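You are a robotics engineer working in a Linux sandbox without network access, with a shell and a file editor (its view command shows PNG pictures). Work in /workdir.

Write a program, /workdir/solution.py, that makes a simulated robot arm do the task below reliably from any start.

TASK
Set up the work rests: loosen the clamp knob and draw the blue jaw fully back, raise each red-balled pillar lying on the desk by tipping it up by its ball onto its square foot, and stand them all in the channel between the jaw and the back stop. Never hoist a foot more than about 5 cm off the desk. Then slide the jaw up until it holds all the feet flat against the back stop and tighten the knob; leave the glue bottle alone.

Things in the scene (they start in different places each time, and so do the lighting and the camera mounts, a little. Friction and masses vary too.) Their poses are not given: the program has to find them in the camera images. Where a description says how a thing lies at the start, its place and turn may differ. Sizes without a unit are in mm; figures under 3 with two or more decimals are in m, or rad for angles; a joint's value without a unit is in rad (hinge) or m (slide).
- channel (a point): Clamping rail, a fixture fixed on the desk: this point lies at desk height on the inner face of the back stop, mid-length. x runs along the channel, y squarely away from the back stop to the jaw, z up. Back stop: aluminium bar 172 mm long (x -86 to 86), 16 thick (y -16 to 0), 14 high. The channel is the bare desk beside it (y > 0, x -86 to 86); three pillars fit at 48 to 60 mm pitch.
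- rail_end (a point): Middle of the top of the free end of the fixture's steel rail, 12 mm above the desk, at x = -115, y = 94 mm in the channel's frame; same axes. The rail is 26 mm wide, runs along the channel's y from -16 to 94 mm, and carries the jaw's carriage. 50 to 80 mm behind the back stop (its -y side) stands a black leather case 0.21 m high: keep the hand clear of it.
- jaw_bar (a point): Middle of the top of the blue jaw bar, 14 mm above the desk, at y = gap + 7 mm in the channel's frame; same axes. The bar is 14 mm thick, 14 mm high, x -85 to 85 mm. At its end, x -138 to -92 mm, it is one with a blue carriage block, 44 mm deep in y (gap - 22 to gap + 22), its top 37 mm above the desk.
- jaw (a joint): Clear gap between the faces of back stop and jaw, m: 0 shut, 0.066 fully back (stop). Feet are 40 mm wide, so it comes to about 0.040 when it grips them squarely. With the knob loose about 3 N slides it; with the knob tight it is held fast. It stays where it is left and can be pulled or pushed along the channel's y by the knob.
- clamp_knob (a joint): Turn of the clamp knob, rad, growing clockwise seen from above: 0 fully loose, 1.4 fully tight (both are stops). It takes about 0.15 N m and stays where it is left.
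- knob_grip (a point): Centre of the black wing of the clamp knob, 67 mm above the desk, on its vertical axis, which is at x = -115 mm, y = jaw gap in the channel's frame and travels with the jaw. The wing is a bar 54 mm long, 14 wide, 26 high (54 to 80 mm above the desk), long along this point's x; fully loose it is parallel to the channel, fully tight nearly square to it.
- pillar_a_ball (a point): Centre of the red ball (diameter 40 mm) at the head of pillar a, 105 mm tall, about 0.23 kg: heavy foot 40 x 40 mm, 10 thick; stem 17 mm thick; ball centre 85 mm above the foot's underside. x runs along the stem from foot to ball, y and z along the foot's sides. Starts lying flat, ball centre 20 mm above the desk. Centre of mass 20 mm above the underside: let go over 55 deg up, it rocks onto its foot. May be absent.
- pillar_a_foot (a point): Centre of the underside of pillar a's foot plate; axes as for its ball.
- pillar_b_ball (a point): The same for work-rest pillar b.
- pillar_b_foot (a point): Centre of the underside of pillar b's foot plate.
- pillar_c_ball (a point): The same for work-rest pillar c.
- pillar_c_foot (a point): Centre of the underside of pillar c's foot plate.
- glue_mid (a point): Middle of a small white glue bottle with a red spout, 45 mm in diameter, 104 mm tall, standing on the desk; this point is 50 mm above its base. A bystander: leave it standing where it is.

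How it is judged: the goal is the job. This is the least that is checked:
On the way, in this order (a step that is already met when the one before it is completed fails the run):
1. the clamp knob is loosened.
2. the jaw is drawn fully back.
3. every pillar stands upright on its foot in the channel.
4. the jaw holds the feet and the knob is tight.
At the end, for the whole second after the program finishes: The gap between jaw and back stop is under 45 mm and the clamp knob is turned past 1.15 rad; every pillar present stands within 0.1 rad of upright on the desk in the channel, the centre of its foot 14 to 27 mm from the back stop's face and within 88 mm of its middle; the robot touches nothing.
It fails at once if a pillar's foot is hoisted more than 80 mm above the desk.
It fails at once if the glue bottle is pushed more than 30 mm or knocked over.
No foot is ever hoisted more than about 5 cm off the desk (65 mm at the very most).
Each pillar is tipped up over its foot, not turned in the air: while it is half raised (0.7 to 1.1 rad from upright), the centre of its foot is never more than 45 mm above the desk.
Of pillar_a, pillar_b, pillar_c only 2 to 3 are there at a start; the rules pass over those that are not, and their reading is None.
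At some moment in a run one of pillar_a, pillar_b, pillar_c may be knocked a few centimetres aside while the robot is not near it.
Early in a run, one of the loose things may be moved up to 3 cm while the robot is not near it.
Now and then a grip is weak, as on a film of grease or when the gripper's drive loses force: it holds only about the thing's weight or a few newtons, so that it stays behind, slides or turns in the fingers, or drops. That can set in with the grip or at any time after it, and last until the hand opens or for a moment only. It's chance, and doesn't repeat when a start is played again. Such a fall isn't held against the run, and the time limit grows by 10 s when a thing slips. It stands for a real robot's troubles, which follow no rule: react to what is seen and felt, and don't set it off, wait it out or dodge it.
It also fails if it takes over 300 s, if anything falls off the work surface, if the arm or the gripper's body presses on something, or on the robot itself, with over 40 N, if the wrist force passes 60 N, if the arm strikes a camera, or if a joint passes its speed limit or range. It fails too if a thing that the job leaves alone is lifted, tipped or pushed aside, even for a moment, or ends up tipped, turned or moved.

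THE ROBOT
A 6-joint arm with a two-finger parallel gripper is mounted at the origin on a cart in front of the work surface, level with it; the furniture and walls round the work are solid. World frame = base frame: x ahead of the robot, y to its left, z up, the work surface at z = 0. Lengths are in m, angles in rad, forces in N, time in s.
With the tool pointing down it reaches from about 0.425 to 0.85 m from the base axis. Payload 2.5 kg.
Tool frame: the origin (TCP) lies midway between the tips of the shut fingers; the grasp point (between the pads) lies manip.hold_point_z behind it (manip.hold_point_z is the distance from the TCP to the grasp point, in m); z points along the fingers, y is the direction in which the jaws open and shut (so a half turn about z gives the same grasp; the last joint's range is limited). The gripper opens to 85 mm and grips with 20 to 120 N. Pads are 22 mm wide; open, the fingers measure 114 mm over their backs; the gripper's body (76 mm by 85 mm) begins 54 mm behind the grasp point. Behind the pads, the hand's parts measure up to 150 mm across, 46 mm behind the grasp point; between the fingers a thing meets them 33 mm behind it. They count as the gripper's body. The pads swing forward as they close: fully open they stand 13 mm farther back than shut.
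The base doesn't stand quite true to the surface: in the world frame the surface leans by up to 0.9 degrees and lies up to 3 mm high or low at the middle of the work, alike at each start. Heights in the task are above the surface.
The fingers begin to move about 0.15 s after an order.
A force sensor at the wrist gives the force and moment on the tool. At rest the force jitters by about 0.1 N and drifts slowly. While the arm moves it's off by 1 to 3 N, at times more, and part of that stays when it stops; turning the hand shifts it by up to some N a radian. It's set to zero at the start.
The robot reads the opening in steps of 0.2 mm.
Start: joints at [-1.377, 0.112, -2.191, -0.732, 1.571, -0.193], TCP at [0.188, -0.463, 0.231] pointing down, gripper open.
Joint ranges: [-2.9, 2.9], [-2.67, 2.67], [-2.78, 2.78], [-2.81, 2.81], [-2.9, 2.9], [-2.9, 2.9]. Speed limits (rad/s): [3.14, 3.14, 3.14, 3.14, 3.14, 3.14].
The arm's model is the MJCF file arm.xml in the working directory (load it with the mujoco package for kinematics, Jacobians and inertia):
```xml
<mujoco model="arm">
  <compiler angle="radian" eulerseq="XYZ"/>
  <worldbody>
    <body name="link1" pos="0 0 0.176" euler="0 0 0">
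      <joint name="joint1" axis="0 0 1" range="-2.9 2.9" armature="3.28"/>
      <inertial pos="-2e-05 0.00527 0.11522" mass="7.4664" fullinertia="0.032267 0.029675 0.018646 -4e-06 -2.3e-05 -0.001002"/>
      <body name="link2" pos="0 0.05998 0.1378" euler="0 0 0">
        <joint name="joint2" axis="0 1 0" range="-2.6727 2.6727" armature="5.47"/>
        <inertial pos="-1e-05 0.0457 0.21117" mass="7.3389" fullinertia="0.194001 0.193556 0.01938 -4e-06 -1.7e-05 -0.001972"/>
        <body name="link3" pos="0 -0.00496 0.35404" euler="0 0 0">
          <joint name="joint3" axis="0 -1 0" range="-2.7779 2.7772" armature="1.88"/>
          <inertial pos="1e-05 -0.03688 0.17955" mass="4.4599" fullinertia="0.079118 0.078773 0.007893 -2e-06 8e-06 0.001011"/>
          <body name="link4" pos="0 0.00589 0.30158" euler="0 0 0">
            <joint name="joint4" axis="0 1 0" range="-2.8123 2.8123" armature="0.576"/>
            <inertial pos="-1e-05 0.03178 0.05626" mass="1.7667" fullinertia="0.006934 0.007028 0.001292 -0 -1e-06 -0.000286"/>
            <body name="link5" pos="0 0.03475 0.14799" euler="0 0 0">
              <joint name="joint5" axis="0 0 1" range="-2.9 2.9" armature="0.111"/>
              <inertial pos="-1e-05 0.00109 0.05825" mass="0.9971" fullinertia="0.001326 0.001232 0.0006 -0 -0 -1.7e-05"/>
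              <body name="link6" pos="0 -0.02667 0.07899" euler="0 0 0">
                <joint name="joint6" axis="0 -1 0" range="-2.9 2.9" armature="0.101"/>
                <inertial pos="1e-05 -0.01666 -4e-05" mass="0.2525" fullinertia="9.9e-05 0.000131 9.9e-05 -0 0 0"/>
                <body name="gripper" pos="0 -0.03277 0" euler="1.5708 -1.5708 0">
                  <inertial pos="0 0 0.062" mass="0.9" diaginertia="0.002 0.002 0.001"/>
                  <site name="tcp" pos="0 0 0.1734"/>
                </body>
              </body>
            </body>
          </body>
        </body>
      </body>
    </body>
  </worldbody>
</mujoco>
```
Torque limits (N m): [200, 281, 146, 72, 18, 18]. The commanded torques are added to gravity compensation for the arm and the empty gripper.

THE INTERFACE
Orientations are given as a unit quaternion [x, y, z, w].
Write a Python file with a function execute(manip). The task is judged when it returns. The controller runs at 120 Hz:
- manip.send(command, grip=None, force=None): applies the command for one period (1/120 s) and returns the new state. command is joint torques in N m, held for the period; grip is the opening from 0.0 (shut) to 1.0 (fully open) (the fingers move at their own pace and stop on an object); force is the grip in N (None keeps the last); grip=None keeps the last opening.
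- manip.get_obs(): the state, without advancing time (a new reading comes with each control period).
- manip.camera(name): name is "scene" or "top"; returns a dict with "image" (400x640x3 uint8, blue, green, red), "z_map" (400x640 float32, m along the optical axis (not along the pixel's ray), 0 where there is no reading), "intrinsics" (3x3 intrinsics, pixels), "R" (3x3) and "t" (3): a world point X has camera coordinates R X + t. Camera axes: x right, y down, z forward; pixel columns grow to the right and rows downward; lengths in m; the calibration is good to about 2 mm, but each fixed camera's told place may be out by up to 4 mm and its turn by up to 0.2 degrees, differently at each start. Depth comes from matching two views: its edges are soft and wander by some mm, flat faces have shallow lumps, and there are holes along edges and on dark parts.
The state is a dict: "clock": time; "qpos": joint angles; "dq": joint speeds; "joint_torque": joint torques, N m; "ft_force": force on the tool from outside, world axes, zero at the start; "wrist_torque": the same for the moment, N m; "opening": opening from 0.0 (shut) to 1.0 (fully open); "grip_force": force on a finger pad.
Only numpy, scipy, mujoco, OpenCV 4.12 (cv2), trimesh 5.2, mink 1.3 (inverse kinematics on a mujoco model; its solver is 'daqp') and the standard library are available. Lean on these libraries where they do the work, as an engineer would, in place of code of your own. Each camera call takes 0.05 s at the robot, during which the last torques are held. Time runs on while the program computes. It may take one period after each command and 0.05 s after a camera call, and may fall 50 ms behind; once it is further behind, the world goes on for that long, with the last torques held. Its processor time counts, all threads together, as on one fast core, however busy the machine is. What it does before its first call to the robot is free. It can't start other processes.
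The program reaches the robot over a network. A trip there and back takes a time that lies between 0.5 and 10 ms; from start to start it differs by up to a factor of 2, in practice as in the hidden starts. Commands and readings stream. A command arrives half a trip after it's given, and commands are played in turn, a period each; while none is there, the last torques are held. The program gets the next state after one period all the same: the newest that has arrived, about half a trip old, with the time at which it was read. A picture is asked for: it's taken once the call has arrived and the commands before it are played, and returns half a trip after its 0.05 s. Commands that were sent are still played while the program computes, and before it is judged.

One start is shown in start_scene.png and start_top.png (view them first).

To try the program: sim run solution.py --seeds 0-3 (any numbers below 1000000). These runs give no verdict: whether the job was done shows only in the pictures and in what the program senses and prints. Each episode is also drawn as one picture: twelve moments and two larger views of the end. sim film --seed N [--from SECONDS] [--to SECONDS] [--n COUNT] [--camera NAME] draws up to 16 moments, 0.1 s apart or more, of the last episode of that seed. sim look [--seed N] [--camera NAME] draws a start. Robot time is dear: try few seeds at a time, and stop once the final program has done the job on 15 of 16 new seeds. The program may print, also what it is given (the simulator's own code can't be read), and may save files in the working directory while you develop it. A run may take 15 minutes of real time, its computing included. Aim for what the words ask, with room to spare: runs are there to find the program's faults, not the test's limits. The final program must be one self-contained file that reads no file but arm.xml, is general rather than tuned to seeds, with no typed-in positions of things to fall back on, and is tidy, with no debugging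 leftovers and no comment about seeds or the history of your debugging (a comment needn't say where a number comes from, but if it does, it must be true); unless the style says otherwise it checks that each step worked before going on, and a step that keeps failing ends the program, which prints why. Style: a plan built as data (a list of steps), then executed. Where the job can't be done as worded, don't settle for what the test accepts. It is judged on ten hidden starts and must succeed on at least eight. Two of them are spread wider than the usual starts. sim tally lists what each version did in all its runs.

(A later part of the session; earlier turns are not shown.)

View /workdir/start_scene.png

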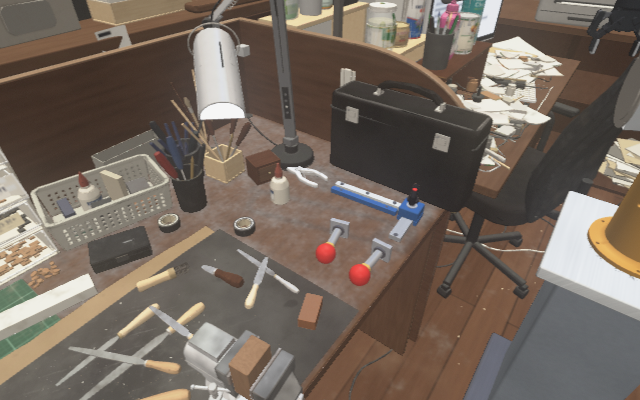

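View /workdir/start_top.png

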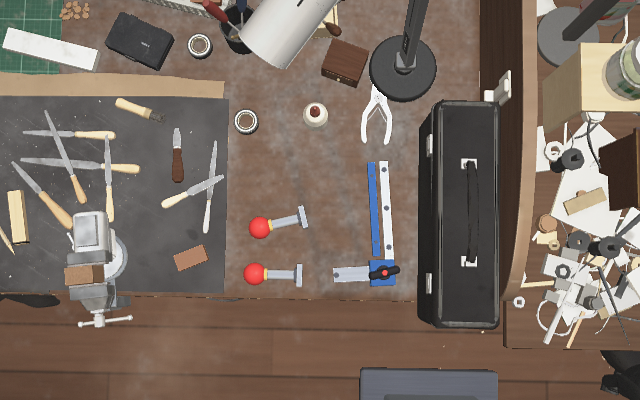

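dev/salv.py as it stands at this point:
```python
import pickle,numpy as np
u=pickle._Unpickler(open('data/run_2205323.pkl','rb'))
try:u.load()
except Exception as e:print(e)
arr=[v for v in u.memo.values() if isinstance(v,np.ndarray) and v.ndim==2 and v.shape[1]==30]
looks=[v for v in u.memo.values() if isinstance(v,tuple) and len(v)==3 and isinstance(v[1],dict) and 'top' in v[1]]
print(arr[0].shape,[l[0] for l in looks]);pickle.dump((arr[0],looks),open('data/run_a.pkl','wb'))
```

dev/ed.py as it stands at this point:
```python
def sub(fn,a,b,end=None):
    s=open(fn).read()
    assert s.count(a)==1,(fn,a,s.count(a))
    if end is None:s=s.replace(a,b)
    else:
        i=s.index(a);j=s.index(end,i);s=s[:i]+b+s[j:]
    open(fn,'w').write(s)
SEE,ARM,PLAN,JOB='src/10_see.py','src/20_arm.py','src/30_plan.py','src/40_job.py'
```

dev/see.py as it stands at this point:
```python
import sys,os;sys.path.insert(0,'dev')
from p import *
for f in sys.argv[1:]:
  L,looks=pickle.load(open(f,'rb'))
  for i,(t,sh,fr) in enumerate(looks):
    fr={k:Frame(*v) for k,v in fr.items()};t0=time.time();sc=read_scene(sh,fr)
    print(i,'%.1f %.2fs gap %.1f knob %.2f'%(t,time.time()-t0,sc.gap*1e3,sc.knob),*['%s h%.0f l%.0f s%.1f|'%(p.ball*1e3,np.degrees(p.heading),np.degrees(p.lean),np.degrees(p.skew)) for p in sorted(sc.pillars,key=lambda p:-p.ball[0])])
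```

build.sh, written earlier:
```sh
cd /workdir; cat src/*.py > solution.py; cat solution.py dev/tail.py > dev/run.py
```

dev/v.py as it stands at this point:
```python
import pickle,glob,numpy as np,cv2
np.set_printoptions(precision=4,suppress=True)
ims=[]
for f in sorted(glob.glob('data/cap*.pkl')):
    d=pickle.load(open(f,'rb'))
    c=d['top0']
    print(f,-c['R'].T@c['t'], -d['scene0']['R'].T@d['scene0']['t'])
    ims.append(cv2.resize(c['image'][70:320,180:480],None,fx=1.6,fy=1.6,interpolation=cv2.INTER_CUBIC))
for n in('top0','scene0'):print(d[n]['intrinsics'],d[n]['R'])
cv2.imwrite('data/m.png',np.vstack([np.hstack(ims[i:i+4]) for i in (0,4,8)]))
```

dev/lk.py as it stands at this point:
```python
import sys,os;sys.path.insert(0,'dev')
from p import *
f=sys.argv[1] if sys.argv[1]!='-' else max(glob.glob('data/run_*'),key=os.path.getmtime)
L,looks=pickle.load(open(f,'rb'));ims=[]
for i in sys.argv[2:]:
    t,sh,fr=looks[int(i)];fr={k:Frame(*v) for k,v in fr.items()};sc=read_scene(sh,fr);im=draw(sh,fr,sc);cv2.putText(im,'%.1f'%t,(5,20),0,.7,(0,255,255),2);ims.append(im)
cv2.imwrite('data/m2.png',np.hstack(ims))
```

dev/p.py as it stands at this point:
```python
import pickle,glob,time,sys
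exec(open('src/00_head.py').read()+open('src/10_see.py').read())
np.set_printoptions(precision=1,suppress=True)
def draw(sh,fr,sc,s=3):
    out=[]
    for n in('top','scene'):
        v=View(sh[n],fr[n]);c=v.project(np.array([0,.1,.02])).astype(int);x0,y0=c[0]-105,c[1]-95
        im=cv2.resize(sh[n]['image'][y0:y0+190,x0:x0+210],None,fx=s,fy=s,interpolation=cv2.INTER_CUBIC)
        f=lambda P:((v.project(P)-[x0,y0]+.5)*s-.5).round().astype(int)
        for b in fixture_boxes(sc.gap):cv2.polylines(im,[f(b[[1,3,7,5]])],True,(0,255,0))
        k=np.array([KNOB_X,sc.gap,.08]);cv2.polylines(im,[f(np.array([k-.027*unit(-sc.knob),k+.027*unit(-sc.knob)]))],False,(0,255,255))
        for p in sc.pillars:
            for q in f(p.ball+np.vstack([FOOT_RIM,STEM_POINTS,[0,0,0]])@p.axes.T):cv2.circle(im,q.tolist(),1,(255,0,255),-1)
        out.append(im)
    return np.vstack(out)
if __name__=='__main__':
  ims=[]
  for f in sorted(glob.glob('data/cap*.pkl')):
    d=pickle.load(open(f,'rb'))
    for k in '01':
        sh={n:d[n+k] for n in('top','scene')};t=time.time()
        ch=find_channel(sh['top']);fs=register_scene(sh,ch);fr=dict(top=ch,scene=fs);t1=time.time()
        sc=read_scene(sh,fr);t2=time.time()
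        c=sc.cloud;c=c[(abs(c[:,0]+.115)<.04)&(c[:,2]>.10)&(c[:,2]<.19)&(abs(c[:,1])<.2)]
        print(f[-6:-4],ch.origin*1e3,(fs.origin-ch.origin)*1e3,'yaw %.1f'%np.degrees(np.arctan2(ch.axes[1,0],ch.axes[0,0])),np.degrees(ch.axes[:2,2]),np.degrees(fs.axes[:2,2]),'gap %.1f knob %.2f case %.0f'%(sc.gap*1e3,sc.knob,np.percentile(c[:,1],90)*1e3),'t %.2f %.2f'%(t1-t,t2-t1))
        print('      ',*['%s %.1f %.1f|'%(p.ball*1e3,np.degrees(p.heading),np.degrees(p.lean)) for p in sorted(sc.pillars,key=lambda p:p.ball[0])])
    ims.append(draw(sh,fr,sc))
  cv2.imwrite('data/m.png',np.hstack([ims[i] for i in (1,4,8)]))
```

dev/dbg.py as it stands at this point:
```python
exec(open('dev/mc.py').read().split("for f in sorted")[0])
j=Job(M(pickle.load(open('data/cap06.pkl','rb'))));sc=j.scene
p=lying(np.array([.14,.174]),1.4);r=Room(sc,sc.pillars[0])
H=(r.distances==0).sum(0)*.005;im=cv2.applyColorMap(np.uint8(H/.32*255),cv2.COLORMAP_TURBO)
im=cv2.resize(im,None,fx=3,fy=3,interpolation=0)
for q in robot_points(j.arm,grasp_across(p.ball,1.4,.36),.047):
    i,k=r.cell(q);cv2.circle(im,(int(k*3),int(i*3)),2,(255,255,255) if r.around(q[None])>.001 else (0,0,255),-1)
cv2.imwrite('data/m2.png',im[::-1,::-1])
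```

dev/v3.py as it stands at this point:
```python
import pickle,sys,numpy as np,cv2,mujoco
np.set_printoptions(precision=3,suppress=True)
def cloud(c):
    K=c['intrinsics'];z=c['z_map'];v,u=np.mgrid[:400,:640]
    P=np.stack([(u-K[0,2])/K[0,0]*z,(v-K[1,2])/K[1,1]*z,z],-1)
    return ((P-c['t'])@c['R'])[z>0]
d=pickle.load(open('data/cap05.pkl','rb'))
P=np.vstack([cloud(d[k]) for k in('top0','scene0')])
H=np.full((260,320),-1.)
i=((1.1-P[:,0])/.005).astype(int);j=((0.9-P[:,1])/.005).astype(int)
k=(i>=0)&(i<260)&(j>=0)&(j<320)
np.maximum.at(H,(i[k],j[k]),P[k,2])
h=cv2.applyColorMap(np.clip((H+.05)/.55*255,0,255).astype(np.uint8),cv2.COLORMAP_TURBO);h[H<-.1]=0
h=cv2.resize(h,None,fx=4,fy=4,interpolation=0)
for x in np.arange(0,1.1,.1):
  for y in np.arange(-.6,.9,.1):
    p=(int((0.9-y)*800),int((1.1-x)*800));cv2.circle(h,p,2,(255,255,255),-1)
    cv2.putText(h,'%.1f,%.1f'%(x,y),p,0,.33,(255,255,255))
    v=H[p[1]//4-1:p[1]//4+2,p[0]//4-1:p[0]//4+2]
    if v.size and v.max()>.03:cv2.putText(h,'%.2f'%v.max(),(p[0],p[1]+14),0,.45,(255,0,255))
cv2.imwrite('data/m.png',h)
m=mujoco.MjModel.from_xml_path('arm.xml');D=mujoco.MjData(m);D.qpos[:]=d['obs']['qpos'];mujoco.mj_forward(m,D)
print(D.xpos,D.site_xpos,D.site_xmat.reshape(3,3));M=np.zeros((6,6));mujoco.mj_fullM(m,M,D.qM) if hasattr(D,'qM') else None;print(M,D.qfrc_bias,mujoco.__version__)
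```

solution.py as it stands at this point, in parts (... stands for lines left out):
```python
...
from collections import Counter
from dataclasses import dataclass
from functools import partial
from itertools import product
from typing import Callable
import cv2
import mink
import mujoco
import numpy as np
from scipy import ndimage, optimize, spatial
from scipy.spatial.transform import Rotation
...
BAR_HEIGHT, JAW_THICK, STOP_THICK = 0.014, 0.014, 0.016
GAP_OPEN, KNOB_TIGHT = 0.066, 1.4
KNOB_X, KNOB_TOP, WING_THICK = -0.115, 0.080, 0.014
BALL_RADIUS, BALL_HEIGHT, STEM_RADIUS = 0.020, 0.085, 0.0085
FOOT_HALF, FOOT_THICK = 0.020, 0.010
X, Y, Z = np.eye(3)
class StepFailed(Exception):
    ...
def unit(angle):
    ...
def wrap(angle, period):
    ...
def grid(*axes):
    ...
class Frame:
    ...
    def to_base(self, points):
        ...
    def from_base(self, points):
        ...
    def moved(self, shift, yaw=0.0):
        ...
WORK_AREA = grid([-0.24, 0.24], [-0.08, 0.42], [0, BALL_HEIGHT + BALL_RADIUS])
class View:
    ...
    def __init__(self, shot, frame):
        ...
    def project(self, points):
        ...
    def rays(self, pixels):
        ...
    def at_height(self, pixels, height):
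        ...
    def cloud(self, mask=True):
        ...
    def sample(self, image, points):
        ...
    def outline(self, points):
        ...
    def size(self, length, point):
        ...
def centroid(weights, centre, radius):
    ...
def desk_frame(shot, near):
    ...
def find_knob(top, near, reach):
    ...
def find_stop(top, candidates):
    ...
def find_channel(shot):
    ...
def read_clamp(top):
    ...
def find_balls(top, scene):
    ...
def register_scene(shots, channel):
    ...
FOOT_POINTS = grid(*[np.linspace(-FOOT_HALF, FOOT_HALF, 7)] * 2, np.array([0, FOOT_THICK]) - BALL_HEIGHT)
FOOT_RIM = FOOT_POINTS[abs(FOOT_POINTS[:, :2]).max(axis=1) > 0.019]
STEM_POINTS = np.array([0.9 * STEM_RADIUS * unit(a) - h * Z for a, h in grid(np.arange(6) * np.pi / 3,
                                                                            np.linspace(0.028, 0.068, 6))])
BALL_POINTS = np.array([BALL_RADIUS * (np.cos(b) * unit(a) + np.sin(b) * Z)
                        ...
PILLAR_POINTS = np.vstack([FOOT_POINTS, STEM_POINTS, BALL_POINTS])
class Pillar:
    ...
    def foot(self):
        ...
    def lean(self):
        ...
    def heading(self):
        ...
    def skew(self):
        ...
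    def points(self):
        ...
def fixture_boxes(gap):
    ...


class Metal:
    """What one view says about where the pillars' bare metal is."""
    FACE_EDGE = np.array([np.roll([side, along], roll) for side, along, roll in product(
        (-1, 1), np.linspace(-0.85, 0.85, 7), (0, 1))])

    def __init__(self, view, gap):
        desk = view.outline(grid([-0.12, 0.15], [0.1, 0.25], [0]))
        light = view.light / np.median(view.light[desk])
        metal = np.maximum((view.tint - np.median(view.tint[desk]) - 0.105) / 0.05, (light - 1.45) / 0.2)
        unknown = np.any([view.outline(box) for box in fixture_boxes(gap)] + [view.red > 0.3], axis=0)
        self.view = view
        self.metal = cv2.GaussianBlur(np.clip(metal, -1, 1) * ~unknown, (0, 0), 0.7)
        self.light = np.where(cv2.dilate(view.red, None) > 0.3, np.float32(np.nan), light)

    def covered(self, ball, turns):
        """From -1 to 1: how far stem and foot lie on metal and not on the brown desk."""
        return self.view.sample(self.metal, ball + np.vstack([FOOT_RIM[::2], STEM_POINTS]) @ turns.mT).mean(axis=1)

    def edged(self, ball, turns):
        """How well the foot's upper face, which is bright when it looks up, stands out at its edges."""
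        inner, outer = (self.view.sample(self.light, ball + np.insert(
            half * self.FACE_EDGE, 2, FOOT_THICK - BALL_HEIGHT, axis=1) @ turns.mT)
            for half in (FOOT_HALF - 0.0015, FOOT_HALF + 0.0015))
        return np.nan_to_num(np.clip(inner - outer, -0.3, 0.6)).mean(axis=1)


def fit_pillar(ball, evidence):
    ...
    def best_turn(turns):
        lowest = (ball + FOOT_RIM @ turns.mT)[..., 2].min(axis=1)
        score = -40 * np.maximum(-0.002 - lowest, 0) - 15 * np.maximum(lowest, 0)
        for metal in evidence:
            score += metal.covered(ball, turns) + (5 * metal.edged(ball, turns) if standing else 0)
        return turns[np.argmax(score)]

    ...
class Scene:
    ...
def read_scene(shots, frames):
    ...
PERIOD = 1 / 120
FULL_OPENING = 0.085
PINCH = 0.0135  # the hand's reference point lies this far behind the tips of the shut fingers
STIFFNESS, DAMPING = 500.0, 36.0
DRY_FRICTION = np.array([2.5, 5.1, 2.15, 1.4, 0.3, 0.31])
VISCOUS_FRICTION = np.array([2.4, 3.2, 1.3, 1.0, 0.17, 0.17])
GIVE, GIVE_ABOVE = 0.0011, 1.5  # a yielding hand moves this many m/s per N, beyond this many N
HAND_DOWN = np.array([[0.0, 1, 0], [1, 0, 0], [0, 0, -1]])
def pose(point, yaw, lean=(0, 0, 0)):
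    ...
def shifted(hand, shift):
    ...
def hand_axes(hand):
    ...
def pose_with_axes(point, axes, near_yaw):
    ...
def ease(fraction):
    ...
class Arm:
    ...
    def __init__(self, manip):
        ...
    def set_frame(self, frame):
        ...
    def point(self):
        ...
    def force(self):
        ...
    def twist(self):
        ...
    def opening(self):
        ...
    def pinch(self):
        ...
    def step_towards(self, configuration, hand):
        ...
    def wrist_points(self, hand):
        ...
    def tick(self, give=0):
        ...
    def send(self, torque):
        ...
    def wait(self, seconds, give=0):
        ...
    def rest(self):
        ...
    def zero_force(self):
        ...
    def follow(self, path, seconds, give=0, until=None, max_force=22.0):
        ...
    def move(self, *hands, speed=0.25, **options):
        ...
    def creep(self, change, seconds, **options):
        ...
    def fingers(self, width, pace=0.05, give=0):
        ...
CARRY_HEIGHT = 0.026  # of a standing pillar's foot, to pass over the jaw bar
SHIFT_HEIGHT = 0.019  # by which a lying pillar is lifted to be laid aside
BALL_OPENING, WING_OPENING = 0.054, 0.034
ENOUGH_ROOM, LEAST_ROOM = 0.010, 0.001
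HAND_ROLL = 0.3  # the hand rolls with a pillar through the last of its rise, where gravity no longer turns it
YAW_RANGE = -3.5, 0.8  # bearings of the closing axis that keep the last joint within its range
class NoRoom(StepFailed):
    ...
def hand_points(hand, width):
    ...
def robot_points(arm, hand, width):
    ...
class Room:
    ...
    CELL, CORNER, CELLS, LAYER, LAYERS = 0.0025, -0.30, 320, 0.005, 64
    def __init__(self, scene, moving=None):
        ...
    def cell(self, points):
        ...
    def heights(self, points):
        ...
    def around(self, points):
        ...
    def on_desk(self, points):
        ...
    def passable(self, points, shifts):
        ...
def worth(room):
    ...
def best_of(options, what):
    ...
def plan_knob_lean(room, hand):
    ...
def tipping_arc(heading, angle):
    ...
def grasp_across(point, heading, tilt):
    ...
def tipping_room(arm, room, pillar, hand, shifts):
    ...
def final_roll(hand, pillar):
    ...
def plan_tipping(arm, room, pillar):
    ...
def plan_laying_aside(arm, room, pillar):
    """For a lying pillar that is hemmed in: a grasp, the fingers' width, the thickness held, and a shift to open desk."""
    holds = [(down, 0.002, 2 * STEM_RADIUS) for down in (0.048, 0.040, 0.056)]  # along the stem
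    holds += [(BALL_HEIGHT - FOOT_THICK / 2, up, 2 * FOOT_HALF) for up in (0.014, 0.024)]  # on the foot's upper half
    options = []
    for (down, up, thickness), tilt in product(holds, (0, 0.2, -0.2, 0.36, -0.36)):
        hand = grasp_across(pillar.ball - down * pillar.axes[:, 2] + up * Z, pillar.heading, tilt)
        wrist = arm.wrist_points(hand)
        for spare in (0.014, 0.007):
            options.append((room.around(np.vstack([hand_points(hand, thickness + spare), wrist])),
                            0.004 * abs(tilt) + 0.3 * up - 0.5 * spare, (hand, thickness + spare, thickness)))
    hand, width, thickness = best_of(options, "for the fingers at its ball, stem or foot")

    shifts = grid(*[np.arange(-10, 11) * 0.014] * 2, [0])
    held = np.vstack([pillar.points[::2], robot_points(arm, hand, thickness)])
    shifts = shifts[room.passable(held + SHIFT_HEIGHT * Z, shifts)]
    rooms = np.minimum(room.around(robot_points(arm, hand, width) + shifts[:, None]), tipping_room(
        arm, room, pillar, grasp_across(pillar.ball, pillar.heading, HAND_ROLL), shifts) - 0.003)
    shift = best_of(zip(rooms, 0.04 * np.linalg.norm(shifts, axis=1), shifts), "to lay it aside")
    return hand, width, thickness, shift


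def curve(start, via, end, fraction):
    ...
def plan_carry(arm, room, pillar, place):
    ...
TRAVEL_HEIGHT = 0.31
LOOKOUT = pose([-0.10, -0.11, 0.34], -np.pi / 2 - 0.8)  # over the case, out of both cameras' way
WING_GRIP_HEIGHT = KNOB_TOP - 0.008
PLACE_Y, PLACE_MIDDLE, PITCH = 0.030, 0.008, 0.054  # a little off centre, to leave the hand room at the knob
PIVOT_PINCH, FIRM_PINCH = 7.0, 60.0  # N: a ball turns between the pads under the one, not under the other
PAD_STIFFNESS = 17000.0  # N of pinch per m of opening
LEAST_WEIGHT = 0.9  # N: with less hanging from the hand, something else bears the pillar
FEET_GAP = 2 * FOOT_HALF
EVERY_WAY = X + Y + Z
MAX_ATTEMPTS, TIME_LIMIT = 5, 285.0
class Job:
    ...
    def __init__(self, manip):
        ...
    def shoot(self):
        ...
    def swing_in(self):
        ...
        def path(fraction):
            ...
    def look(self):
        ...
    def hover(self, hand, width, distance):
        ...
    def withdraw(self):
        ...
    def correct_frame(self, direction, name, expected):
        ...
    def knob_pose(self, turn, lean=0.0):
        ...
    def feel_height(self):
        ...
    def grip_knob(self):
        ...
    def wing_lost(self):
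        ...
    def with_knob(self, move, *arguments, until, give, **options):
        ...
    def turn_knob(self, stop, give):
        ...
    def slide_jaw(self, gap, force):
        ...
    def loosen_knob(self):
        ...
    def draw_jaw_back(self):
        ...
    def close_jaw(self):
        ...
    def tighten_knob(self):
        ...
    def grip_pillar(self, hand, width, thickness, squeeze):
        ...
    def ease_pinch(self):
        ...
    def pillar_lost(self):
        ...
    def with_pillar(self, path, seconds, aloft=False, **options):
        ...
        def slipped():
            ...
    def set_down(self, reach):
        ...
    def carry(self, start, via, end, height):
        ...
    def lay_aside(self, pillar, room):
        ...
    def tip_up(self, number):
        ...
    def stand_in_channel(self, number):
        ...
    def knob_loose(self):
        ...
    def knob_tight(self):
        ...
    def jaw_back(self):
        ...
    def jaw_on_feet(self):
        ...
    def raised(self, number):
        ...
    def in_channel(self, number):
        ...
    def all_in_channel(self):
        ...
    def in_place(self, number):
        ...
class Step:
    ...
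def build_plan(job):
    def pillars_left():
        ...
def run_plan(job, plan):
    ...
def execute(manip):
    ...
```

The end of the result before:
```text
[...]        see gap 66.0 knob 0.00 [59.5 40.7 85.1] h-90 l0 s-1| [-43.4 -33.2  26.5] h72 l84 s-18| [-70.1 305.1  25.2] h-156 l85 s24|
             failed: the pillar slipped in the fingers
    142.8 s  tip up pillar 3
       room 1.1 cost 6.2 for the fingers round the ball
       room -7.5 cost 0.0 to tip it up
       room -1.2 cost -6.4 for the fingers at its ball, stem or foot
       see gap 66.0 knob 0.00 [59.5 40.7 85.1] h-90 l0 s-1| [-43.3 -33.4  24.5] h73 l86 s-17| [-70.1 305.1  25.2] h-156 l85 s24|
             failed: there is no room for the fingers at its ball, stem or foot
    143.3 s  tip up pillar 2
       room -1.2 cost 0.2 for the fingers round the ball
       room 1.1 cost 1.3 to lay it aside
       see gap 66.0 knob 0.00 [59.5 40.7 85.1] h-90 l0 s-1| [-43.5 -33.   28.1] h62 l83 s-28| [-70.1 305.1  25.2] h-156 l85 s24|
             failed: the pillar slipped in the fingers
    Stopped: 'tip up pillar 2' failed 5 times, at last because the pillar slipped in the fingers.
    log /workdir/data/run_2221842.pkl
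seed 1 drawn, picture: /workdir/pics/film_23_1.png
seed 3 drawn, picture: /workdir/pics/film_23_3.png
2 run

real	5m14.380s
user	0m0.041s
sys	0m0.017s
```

```bash
cd /workdir; sed -i 's/LOOKS\[:26\]/LOOKS[:17]/' dev/tail.py; sed -i 's/run_2205323/run_2221842/;s/run_a/run_b/' dev/salv.py; python dev/salv.py; rm data/run_2221842.pkl; sed -i 's/np.array(\[0,.1,.02\])/np.array([0,.14,.02])/;s/c\[0\]-105/c[0]-140/;s/x0:x0+210/x0:x0+280/' dev/p.py; python dev/lk.py data/run_2221389.pkl 13; cp data/m2.png data/m.png; python dev/lk.py data/run_b.pkl 12; python -c "
import cv2,numpy as np;cv2.imwrite('data/m.png',np.hstack([cv2.imread('data/m.png'),cv2.imread('data/m2.png')]))"
```

View /workdir/data/m.png

```text

(17565, 30) [0, np.float64(3.8333), np.float64(15.975), np.float64(29.6583), np.float64(42.8167), np.float64(52.675), np.float64(64.5083), np.float64(75.0083), np.float64(75.6667), np.float64(88.9083), np.float64(99.1167), np.float64(99.6833), np.float64(112.5667), np.float64(122.5167), np.float64(132.4167), np.float64(132.9583), np.float64(142.8083), np.float64(143.325)]
```

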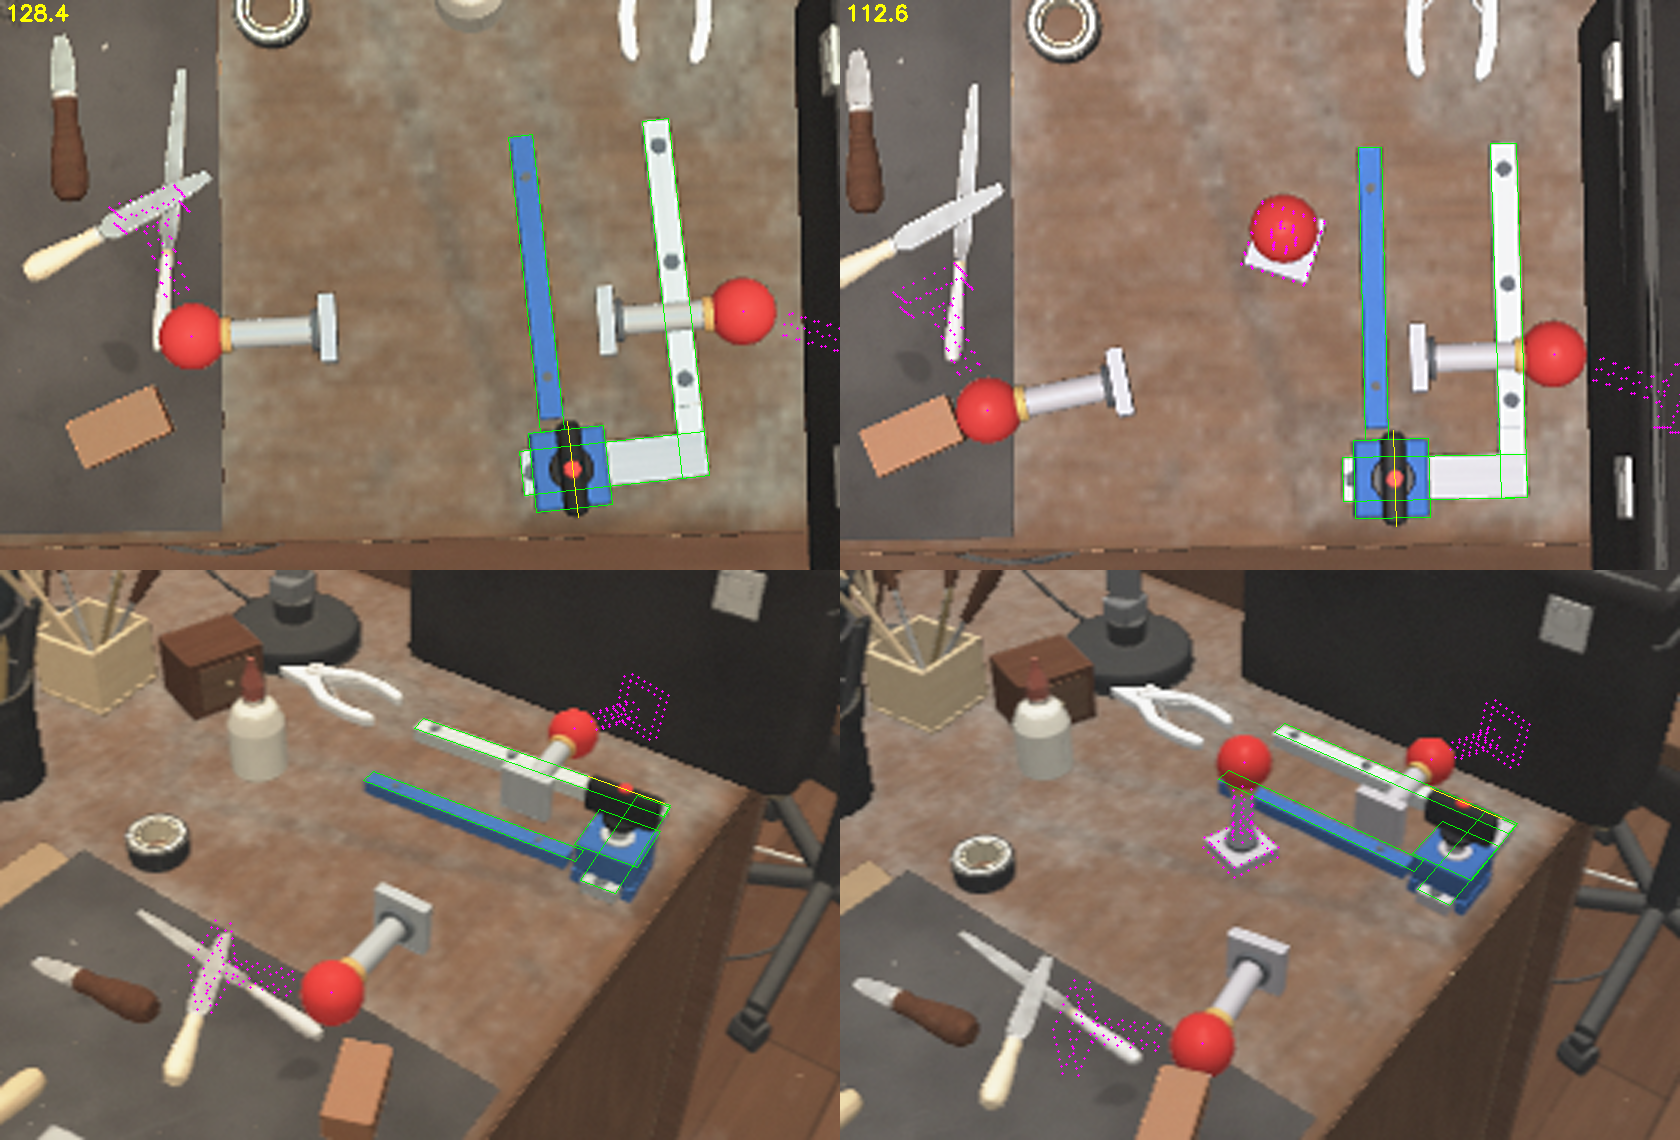

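```bash
cd /workdir; cat > dev/e4.py <<'E'
from ed import *
sub(SEE,"        unknown = np.any(","        metal = np.minimum(metal, (light - 0.85) / 0.15)  # the mat and the case are grey too, but dark\n        unknown = np.any(")
sub(SEE,"        self.view = view\n","        self.view, self.depth = view, cv2.medianBlur(view.depth, 3)\n")
sub(SEE,"    def edged(",'''    def solid(self, ball, turns):
        """From -1 to 1: how far the depth shows a surface just in front of the stem's and the foot's cores."""
        points = ball + self.CORE @ turns.mT
        ahead = (points - self.view.eye) @ self.view.R[2] - self.view.sample(self.depth, points)
        return np.interp(ahead, [-0.012, -0.003, 0.030, 0.045], [-1, 1, 1, -0.3]).mean(axis=1)

    def edged(''')
sub(SEE,"\n    def __init__(self, view, gap):","""    CORE = np.vstack([grid([0], [0], np.linspace(-0.068, -0.028, 12)),
                      grid(*[[-0.01, 0, 0.01]] * 2, [FOOT_THICK / 2 - BALL_HEIGHT])])

    def __init__(self, view, gap):""")
sub(SEE,"(5 * metal.edged(ball, turns) if standing else 0)","(5 * metal.edged(ball, turns) if standing else metal.solid(ball, turns))")
sub(PLAN,"product(holds, (0, 0.2, -0.2, 0.36, -0.36))","product(holds, (0, 0.3, -0.3, 0.6, -0.6))")
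sub(PLAN,"np.arange(-10, 11) * 0.014","np.arange(-14, 15) * 0.016")
E
PYTHONPATH=dev python dev/e4.py; sh build.sh; python dev/see.py data/run_2221389.pkl data/run_b.pkl data/run_a.pkl; python dev/p.py | grep '|' | awk 'NR%2'
cat > dev/dbg.py <<'E'
exec(open('dev/mc.py').read().split("for f in sorted")[0])
import solution
j=Job(M(pickle.load(open('data/cap05.pkl','rb'))))
for fn,k in(('data/run_2221389.pkl',13),('data/run_b.pkl',12),('data/run_b.pkl',14)):
    L,looks=pickle.load(open(fn,'rb'));t,sh,fr=looks[k];fr={k:Frame(*v) for k,v in fr.items()}
    sc=read_scene(sh,fr);c0=read_scene(looks[0][1],fr).cloud;sc.cloud=np.vstack([c0[c0[:,1]<-.03],sc.cloud[sc.cloud[:,1]>=-.03]]);j.arm.set_frame(fr['top'])
    for p in sc.pillars:
        if p.lean<.6:continue
        r=Room(sc,p);print(p.ball*1e3,np.degrees(p.heading))
        for f in(plan_tipping,plan_laying_aside):
            t=time.time()
            try:o=f(j.arm,r,p);print('  ',f.__name__,o[0][:3]*1e3,np.degrees(o[0][3:]),o[1],o[-1]*1e3,time.time()-t)
            except NoRoom as e:print('  ',e)
E
python dev/dbg.py 0 0
```

```text
0 0.0 0.12s gap 13.6 knob 1.36 [ 15.6 168.3  20. ] h94 l89 s4.4| [-53.1 161.1  20.2] h92 l89 s2.0|
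1 3.8 0.10s gap 13.6 knob 1.36 [ 15.6 168.3  20. ] h94 l89 s4.1| [-53.1 161.1  20.2] h92 l89 s1.8|
2 15.2 0.09s gap 14.4 knob 0.38 [ 15.6 168.3  20. ] h94 l89 s4.1| [-53.1 161.   20.2] h92 l89 s2.0|
3 28.3 0.09s gap 66.4 knob 0.00 [ 15.6 168.3  20. ] h94 l89 s4.0| [-51.4 165.6  20.2] h90 l88 s0.2|
4 40.6 0.08s gap 66.4 knob 0.00 [ 16.3 223.3  20. ] h94 l89 s4.1| [-51.4 165.6  20.2] h90 l88 s-0.1|
5 53.3 0.08s gap 66.4 knob 0.00 [-14.3 279.1  22.3] h88 l87 s-2.2| [-51.3 229.5  20. ] h91 l89 s1.0|
6 62.8 0.08s gap 66.4 knob 0.00 [-14.3 279.1  22.3] h88 l87 s-2.2| [-51.3 229.5  20. ] h91 l89 s0.6|
7 72.0 0.08s gap 66.4 knob 0.00 [-14.3 279.   22.3] h87 l87 s-2.7| [-48.5 232.2  20. ] h90 l89 s-0.2|
8 81.6 0.08s gap 66.4 knob 0.00 [-14.3 279.   22.3] h87 l87 s-2.7| [-48.5 232.2  20. ] h90 l89 s0.1|
9 95.3 0.09s gap 66.4 knob 0.00 [-14.3 279.1  22.3] h88 l87 s-1.9| [-90.5 246.3  20. ] h90 l89 s-0.1|
10 104.8 0.09s gap 66.4 knob 0.00 [-14.3 279.1  22.3] h88 l87 s-1.9| [-90.5 246.3  20. ] h90 l89 s-0.1|
11 118.1 0.17s gap 66.4 knob 0.00 [-14.3 279.1  22.3] h88 l87 s-1.9| [-90.3 129.1  85.6] h-90 l0 s0.0|
12 127.9 0.08s gap 66.4 knob 0.00 [-14.3 279.   22.3] h88 l87 s-1.9| [-34.5 -45.2  30.6] h-92 l83 s-2.3|
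13 128.4 0.07s gap 66.4 knob 0.00 [-14.3 279.1  22.3] h88 l87 s-1.9| [-34.6 -45.1  31.6] h-92 l82 s-2.6|
14 138.0 0.08s gap 66.4 knob 0.00 [-14.3 279.   22.3] h88 l87 s-1.9| [-34.5 -45.2  30.3] h-92 l83 s-2.3|
0 0.0 0.09s gap 8.4 knob 1.35 [ 47.1 204.6  20. ] h73 l89 s-17.2| [-46.7 236.7  20. ] h101 l89 s11.4| [-115.2  232.1   20.3] h90 l88 s-0.0|
1 3.8 0.10s gap 8.4 knob 1.35 [ 47.1 204.6  20. ] h73 l89 s-17.2| [-46.7 236.7  20. ] h101 l89 s11.4| [-115.2  232.1   20.3] h90 l88 s-0.0|
2 16.0 0.08s gap 8.0 knob 0.40 [ 47.2 204.6  20. ] h73 l89 s-17.2| [-46.7 236.7  20. ] h101 l89 s11.4| [-115.2  232.1   20.4] h90 l88 s-0.0|
3 29.7 0.10s gap 66.0 knob 0.00 [ 47.1 204.6  20. ] h73 l89 s-17.5| [-46.7 236.7  20. ] h101 l89 s11.4| [-115.2  232.1   20.3] h90 l88 s-0.0|
4 42.8 0.10s gap 66.0 knob 0.00 [ 61.5 231.7  20. ] h73 l89 s-17.0| [-70.2 305.1  25.2] h101 l85 s11.0| [-115.2  232.1   20.3] h90 l88 s-0.0|
5 52.7 0.10s gap 66.0 knob 0.00 [ 61.5 231.7  20. ] h73 l89 s-17.0| [-70.2 305.1  25.2] h101 l85 s11.0| [-115.2  232.1   20.3] h90 l88 s-0.0|
6 64.5 0.11s gap 66.0 knob 0.00 [ 61.5 231.7  20. ] h73 l89 s-17.0| [-70.2 305.1  25.2] h101 l85 s11.0| [-115.   256.6   20.5] h90 l88 s-0.0|
7 75.0 0.10s gap 66.0 knob 0.00 [ 62.3 234.4  20. ] h73 l89 s-17.2| [-70.2 305.1  25.2] h101 l85 s11.0| [-115.   256.6   20.5] h90 l88 s-0.0|
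8 75.7 0.09s gap 66.0 knob 0.00 [ 62.3 234.4  20. ] h73 l89 s-17.2| [-70.2 305.1  25.2] h101 l85 s11.0| [-115.   256.6   20.5] h90 l88 s-0.0|
9 88.9 0.18s gap 66.0 knob 0.00 [ 62.3 234.4  20. ] h73 l89 s-17.0| [-70.2 305.1  25.2] h101 l85 s11.0| [-116.2  136.8   85.2] h-90 l0 s0.0|
10 99.1 0.09s gap 66.0 knob 0.00 [ 62.3 234.4  20. ] h73 l89 s-17.2| [-43.4 -33.3  25.9] h-89 l86 s0.5| [-70.1 305.1  25.2] h101 l85 s11.0|
11 99.7 0.10s gap 66.0 knob 0.00 [ 62.3 234.5  20. ] h73 l89 s-17.0| [-43.4 -33.3  25.9] h-89 l86 s0.5| [-70.1 305.1  25.2] h101 l85 s11.0|
12 112.6 0.20s gap 66.0 knob 0.00 [ 28.8 126.2  84.7] h-78 l1 s-19.4| [-43.3 -33.4  25.6] h-90 l86 s0.4| [-70.1 305.1  25.2] h101 l85 s11.2|
13 122.5 0.19s gap 66.0 knob 0.00 [59.5 40.7 85.1] h-90 l0 s-0.9| [-43.5 -32.9  28.2] h-90 l84 s0.2| [-70.1 305.1  25.2] h101 l85 s11.2|
14 132.4 0.19s gap 66.0 knob 0.00 [59.5 40.7 85. ] h-90 l0 s-0.9| [-43.3 -33.3  24.8] h-89 l87 s0.5| [-70.1 305.1  25.2] h101 l85 s11.0|
15 133.0 0.20s gap 66.0 knob 0.00 [59.5 40.7 85. ] h-90 l0 s-0.3| [-43.5 -33.   28.2] h-90 l84 s0.4| [-70.1 305.1  25.2] h101 l85 s11.2|
16 142.8 0.19s gap 66.0 knob 0.00 [59.5 40.7 85.1] h-90 l0 s-0.9| [-43.4 -33.2  26.5] h-89 l86 s0.5| [-70.1 305.1  25.2] h101 l85 s11.0|
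17 143.3 0.15s gap 66.0 knob 0.00 [59.5 40.7 85.1] h-90 l0 s-0.9| [-43.3 -33.4  24.5] h-89 l87 s0.5| [-70.1 305.1  25.2] h101 l85 s11.2|
0 0.0 0.08s gap 25.2 knob 1.41 [ -3.  159.9  20.2] h104 l89 s14.2| [-100.9  213.    20. ] h114 l89 s23.8|
1 3.8 0.08s gap 25.2 knob 1.41 [ -3.  159.9  20.2] h104 l89 s14.1| [-100.9  213.    20. ] h114 l89 s23.8|
2 20.9 0.08s gap 65.6 knob -0.01 [  4.6 166.9  20.2] h99 l88 s8.5| [-100.9  213.    20. ] h114 l89 s23.8|
3 21.1 0.07s gap 65.7 knob -0.01 [  4.7 166.9  20.2] h99 l88 s8.8| [-100.9  213.    20. ] h114 l89 s23.8|
4 34.4 0.18s gap 44.6 knob 0.00 [ 42.9 117.3  77. ] h92 l38 s4.2| [-100.9  213.    20. ] h114 l89 s23.8|
5 45.1 0.08s gap 65.7 knob -0.01 [ 42.8 166.5  20.2] h92 l88 s2.0| [-100.9  213.    20. ] h114 l89 s23.8|
6 45.4 0.08s gap 65.7 knob -0.01 [ 42.8 166.5  20.2] h92 l88 s2.0| [-100.9  213.    20. ] h114 l89 s23.8|
7 58.7 0.17s gap 49.4 knob 0.01 [-31.9  92.6  84.9] h-3 l1 s-3.8| [-100.9  213.    20. ] h114 l89 s23.8|
8 69.2 0.17s gap 65.6 knob 0.00 [-32.4  99.8  84.7] h-17 l0 s3.2| [-100.9  213.    20. ] h114 l89 s23.9|
9 69.5 0.19s gap 65.6 knob 0.00 [-32.4  99.8  84.6] h-33 l0 s1.9| [-100.9  213.    20. ] h114 l89 s23.8|
10 80.8 0.19s gap 65.6 knob 0.00 [34.9 29.2 86.1] h-51 l1 s-15.7| [-100.9  213.    20. ] h114 l89 s23.8|
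11 92.7 0.30s gap 53.9 knob 0.00 [34.9 29.2 86.1] h-79 l1 s-12.0| [-50.1 122.8  81.3] h112 l35 s22.4|
12 103.0 0.29s gap 65.6 knob 0.00 [34.9 29.2 86.1] h-18 l0 s-17.4| [-35.2 128.4  84.4] h89 l28 s0.3|
13 103.3 0.29s gap 65.6 knob 0.00 [34.9 29.2 86.1] h-18 l0 s-17.4| [-35.2 128.4  84.5] h89 l28 s0.3|
14 114.3 0.29s gap 65.6 knob 0.00 [34.9 29.2 85.8] h-66 l1 s-15.9| [-18.8  48.5  86.2] h90 l27 s-1.1|
15 114.7 0.30s gap 65.7 knob 0.00 [34.9 29.2 85.8] h-66 l1 s-15.9| [-18.9  48.5  86.2] h90 l27 s-1.1|
16 115.1 0.28s gap 65.6 knob 0.00 [34.9 29.2 85.8] h-66 l1 s-15.9| [-18.8  48.5  86.2] h90 l27 s-1.1|
       [-101.1  213.1   20. ] 113.8 88.6| [ -3.1 159.9  20.3] 104.1 89.5|
       [-53.3 161.1  20.1] 91.8 88.7| [ 15.4 168.3  20. ] 94.4 88.6|
       [-136.9  191.7   20.6] 110.6 88.2| [-18.4 179.2  20. ] 112.0 88.9| [ 60.3 164.7  20.1] 103.8 88.5|
       [-131.6  219.8   20.1] 119.1 88.5| [-32.8 223.8  20. ] 90.2 88.6|
       [-74.4 155.4  20.3] 100.3 88.6| [ 27.  171.7  20. ] 119.6 88.9|
       [-115.2  232.2   20.2] 90.0 88.5| [-46.7 236.8  20. ] 101.4 88.6| [ 47.2 204.7  20. ] 72.5 88.9|
       [-86.6 220.1  20. ] 88.6 88.6| [-26.2 181.8  20. ] 86.7 88.6| [ 60.9 166.6  20.5] 102.4 89.2|
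       [-117.8  239.4   20. ] 90.0 88.6| [-47.2 221.9  20. ] 93.4 88.6| [ 31.8 176.3  20.4] 73.6 88.3|
       [-31.9 212.1  20. ] 94.5 88.5| [ 49.2 208.7  20. ] 78.3 88.6| [111.7 153.8  20.4] 87.9 88.9|
       [-95.1 223.5  20. ] 102.2 88.6| [-11.6 183.5  20.1] 100.1 88.5|
       [-133.1  228.    20. ] 101.5 88.6| [-65.9 193.9  20.1] 113.0 88.5| [ 28.8 233.9  20.2] 107.4 88.4|
       [-126.7  196.5   20.4] 104.3 88.6| [-31.1 231.1  20. ] 97.2 88.6| [ 81.  206.7  20. ] 106.7 88.9|
[-35. -45.  32.] -92.4170428111683
   there is no room to tip it up
   there is no room to lay it aside
[-14. 279.  22.] 88.12014189132849
   plan_tipping [-14. 279.  22.] [ -2. -21.   1.] 0.054 [0. 0. 0.] 0.15962791442871094
   plan_laying_aside [-16. 231.  22.] [-2. -0.  0.] 0.031 [0. 0. 0.] 0.38587474822998047
[-70. 305.  25.] 101.24516298944042
   plan_tipping [-70. 305.  25.] [-169.  -20.   -4.] 0.054 [  2. -10.   0.] 0.1541612148284912
   plan_laying_aside [-61. 258.  23.] [-169.   -0.   -0.] 0.031 [  0. -16.   0.] 0.4126904010772705
[-43. -33.  26.] -89.56084203194254
   there is no room to tip it up
   there is no room to lay it aside
[-43. -33.  25.] -89.44698169643146
   there is no room to tip it up
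   plan_laying_aside [-44.  23.  23.] [-179.    0.    0.] 0.031 [ 48. 176.   0.] 0.4062681198120117
[-70. 305.  25.] 101.01510806348784
   plan_tipping [-70. 305.  25.] [-169.  -20.   -4.] 0.054 [  2. -10.   0.] 0.1306309700012207
   plan_laying_aside [-61. 258.  23.] [-169.   -0.   -0.] 0.031 [  0. -16.   0.] 0.4353818893432617
```

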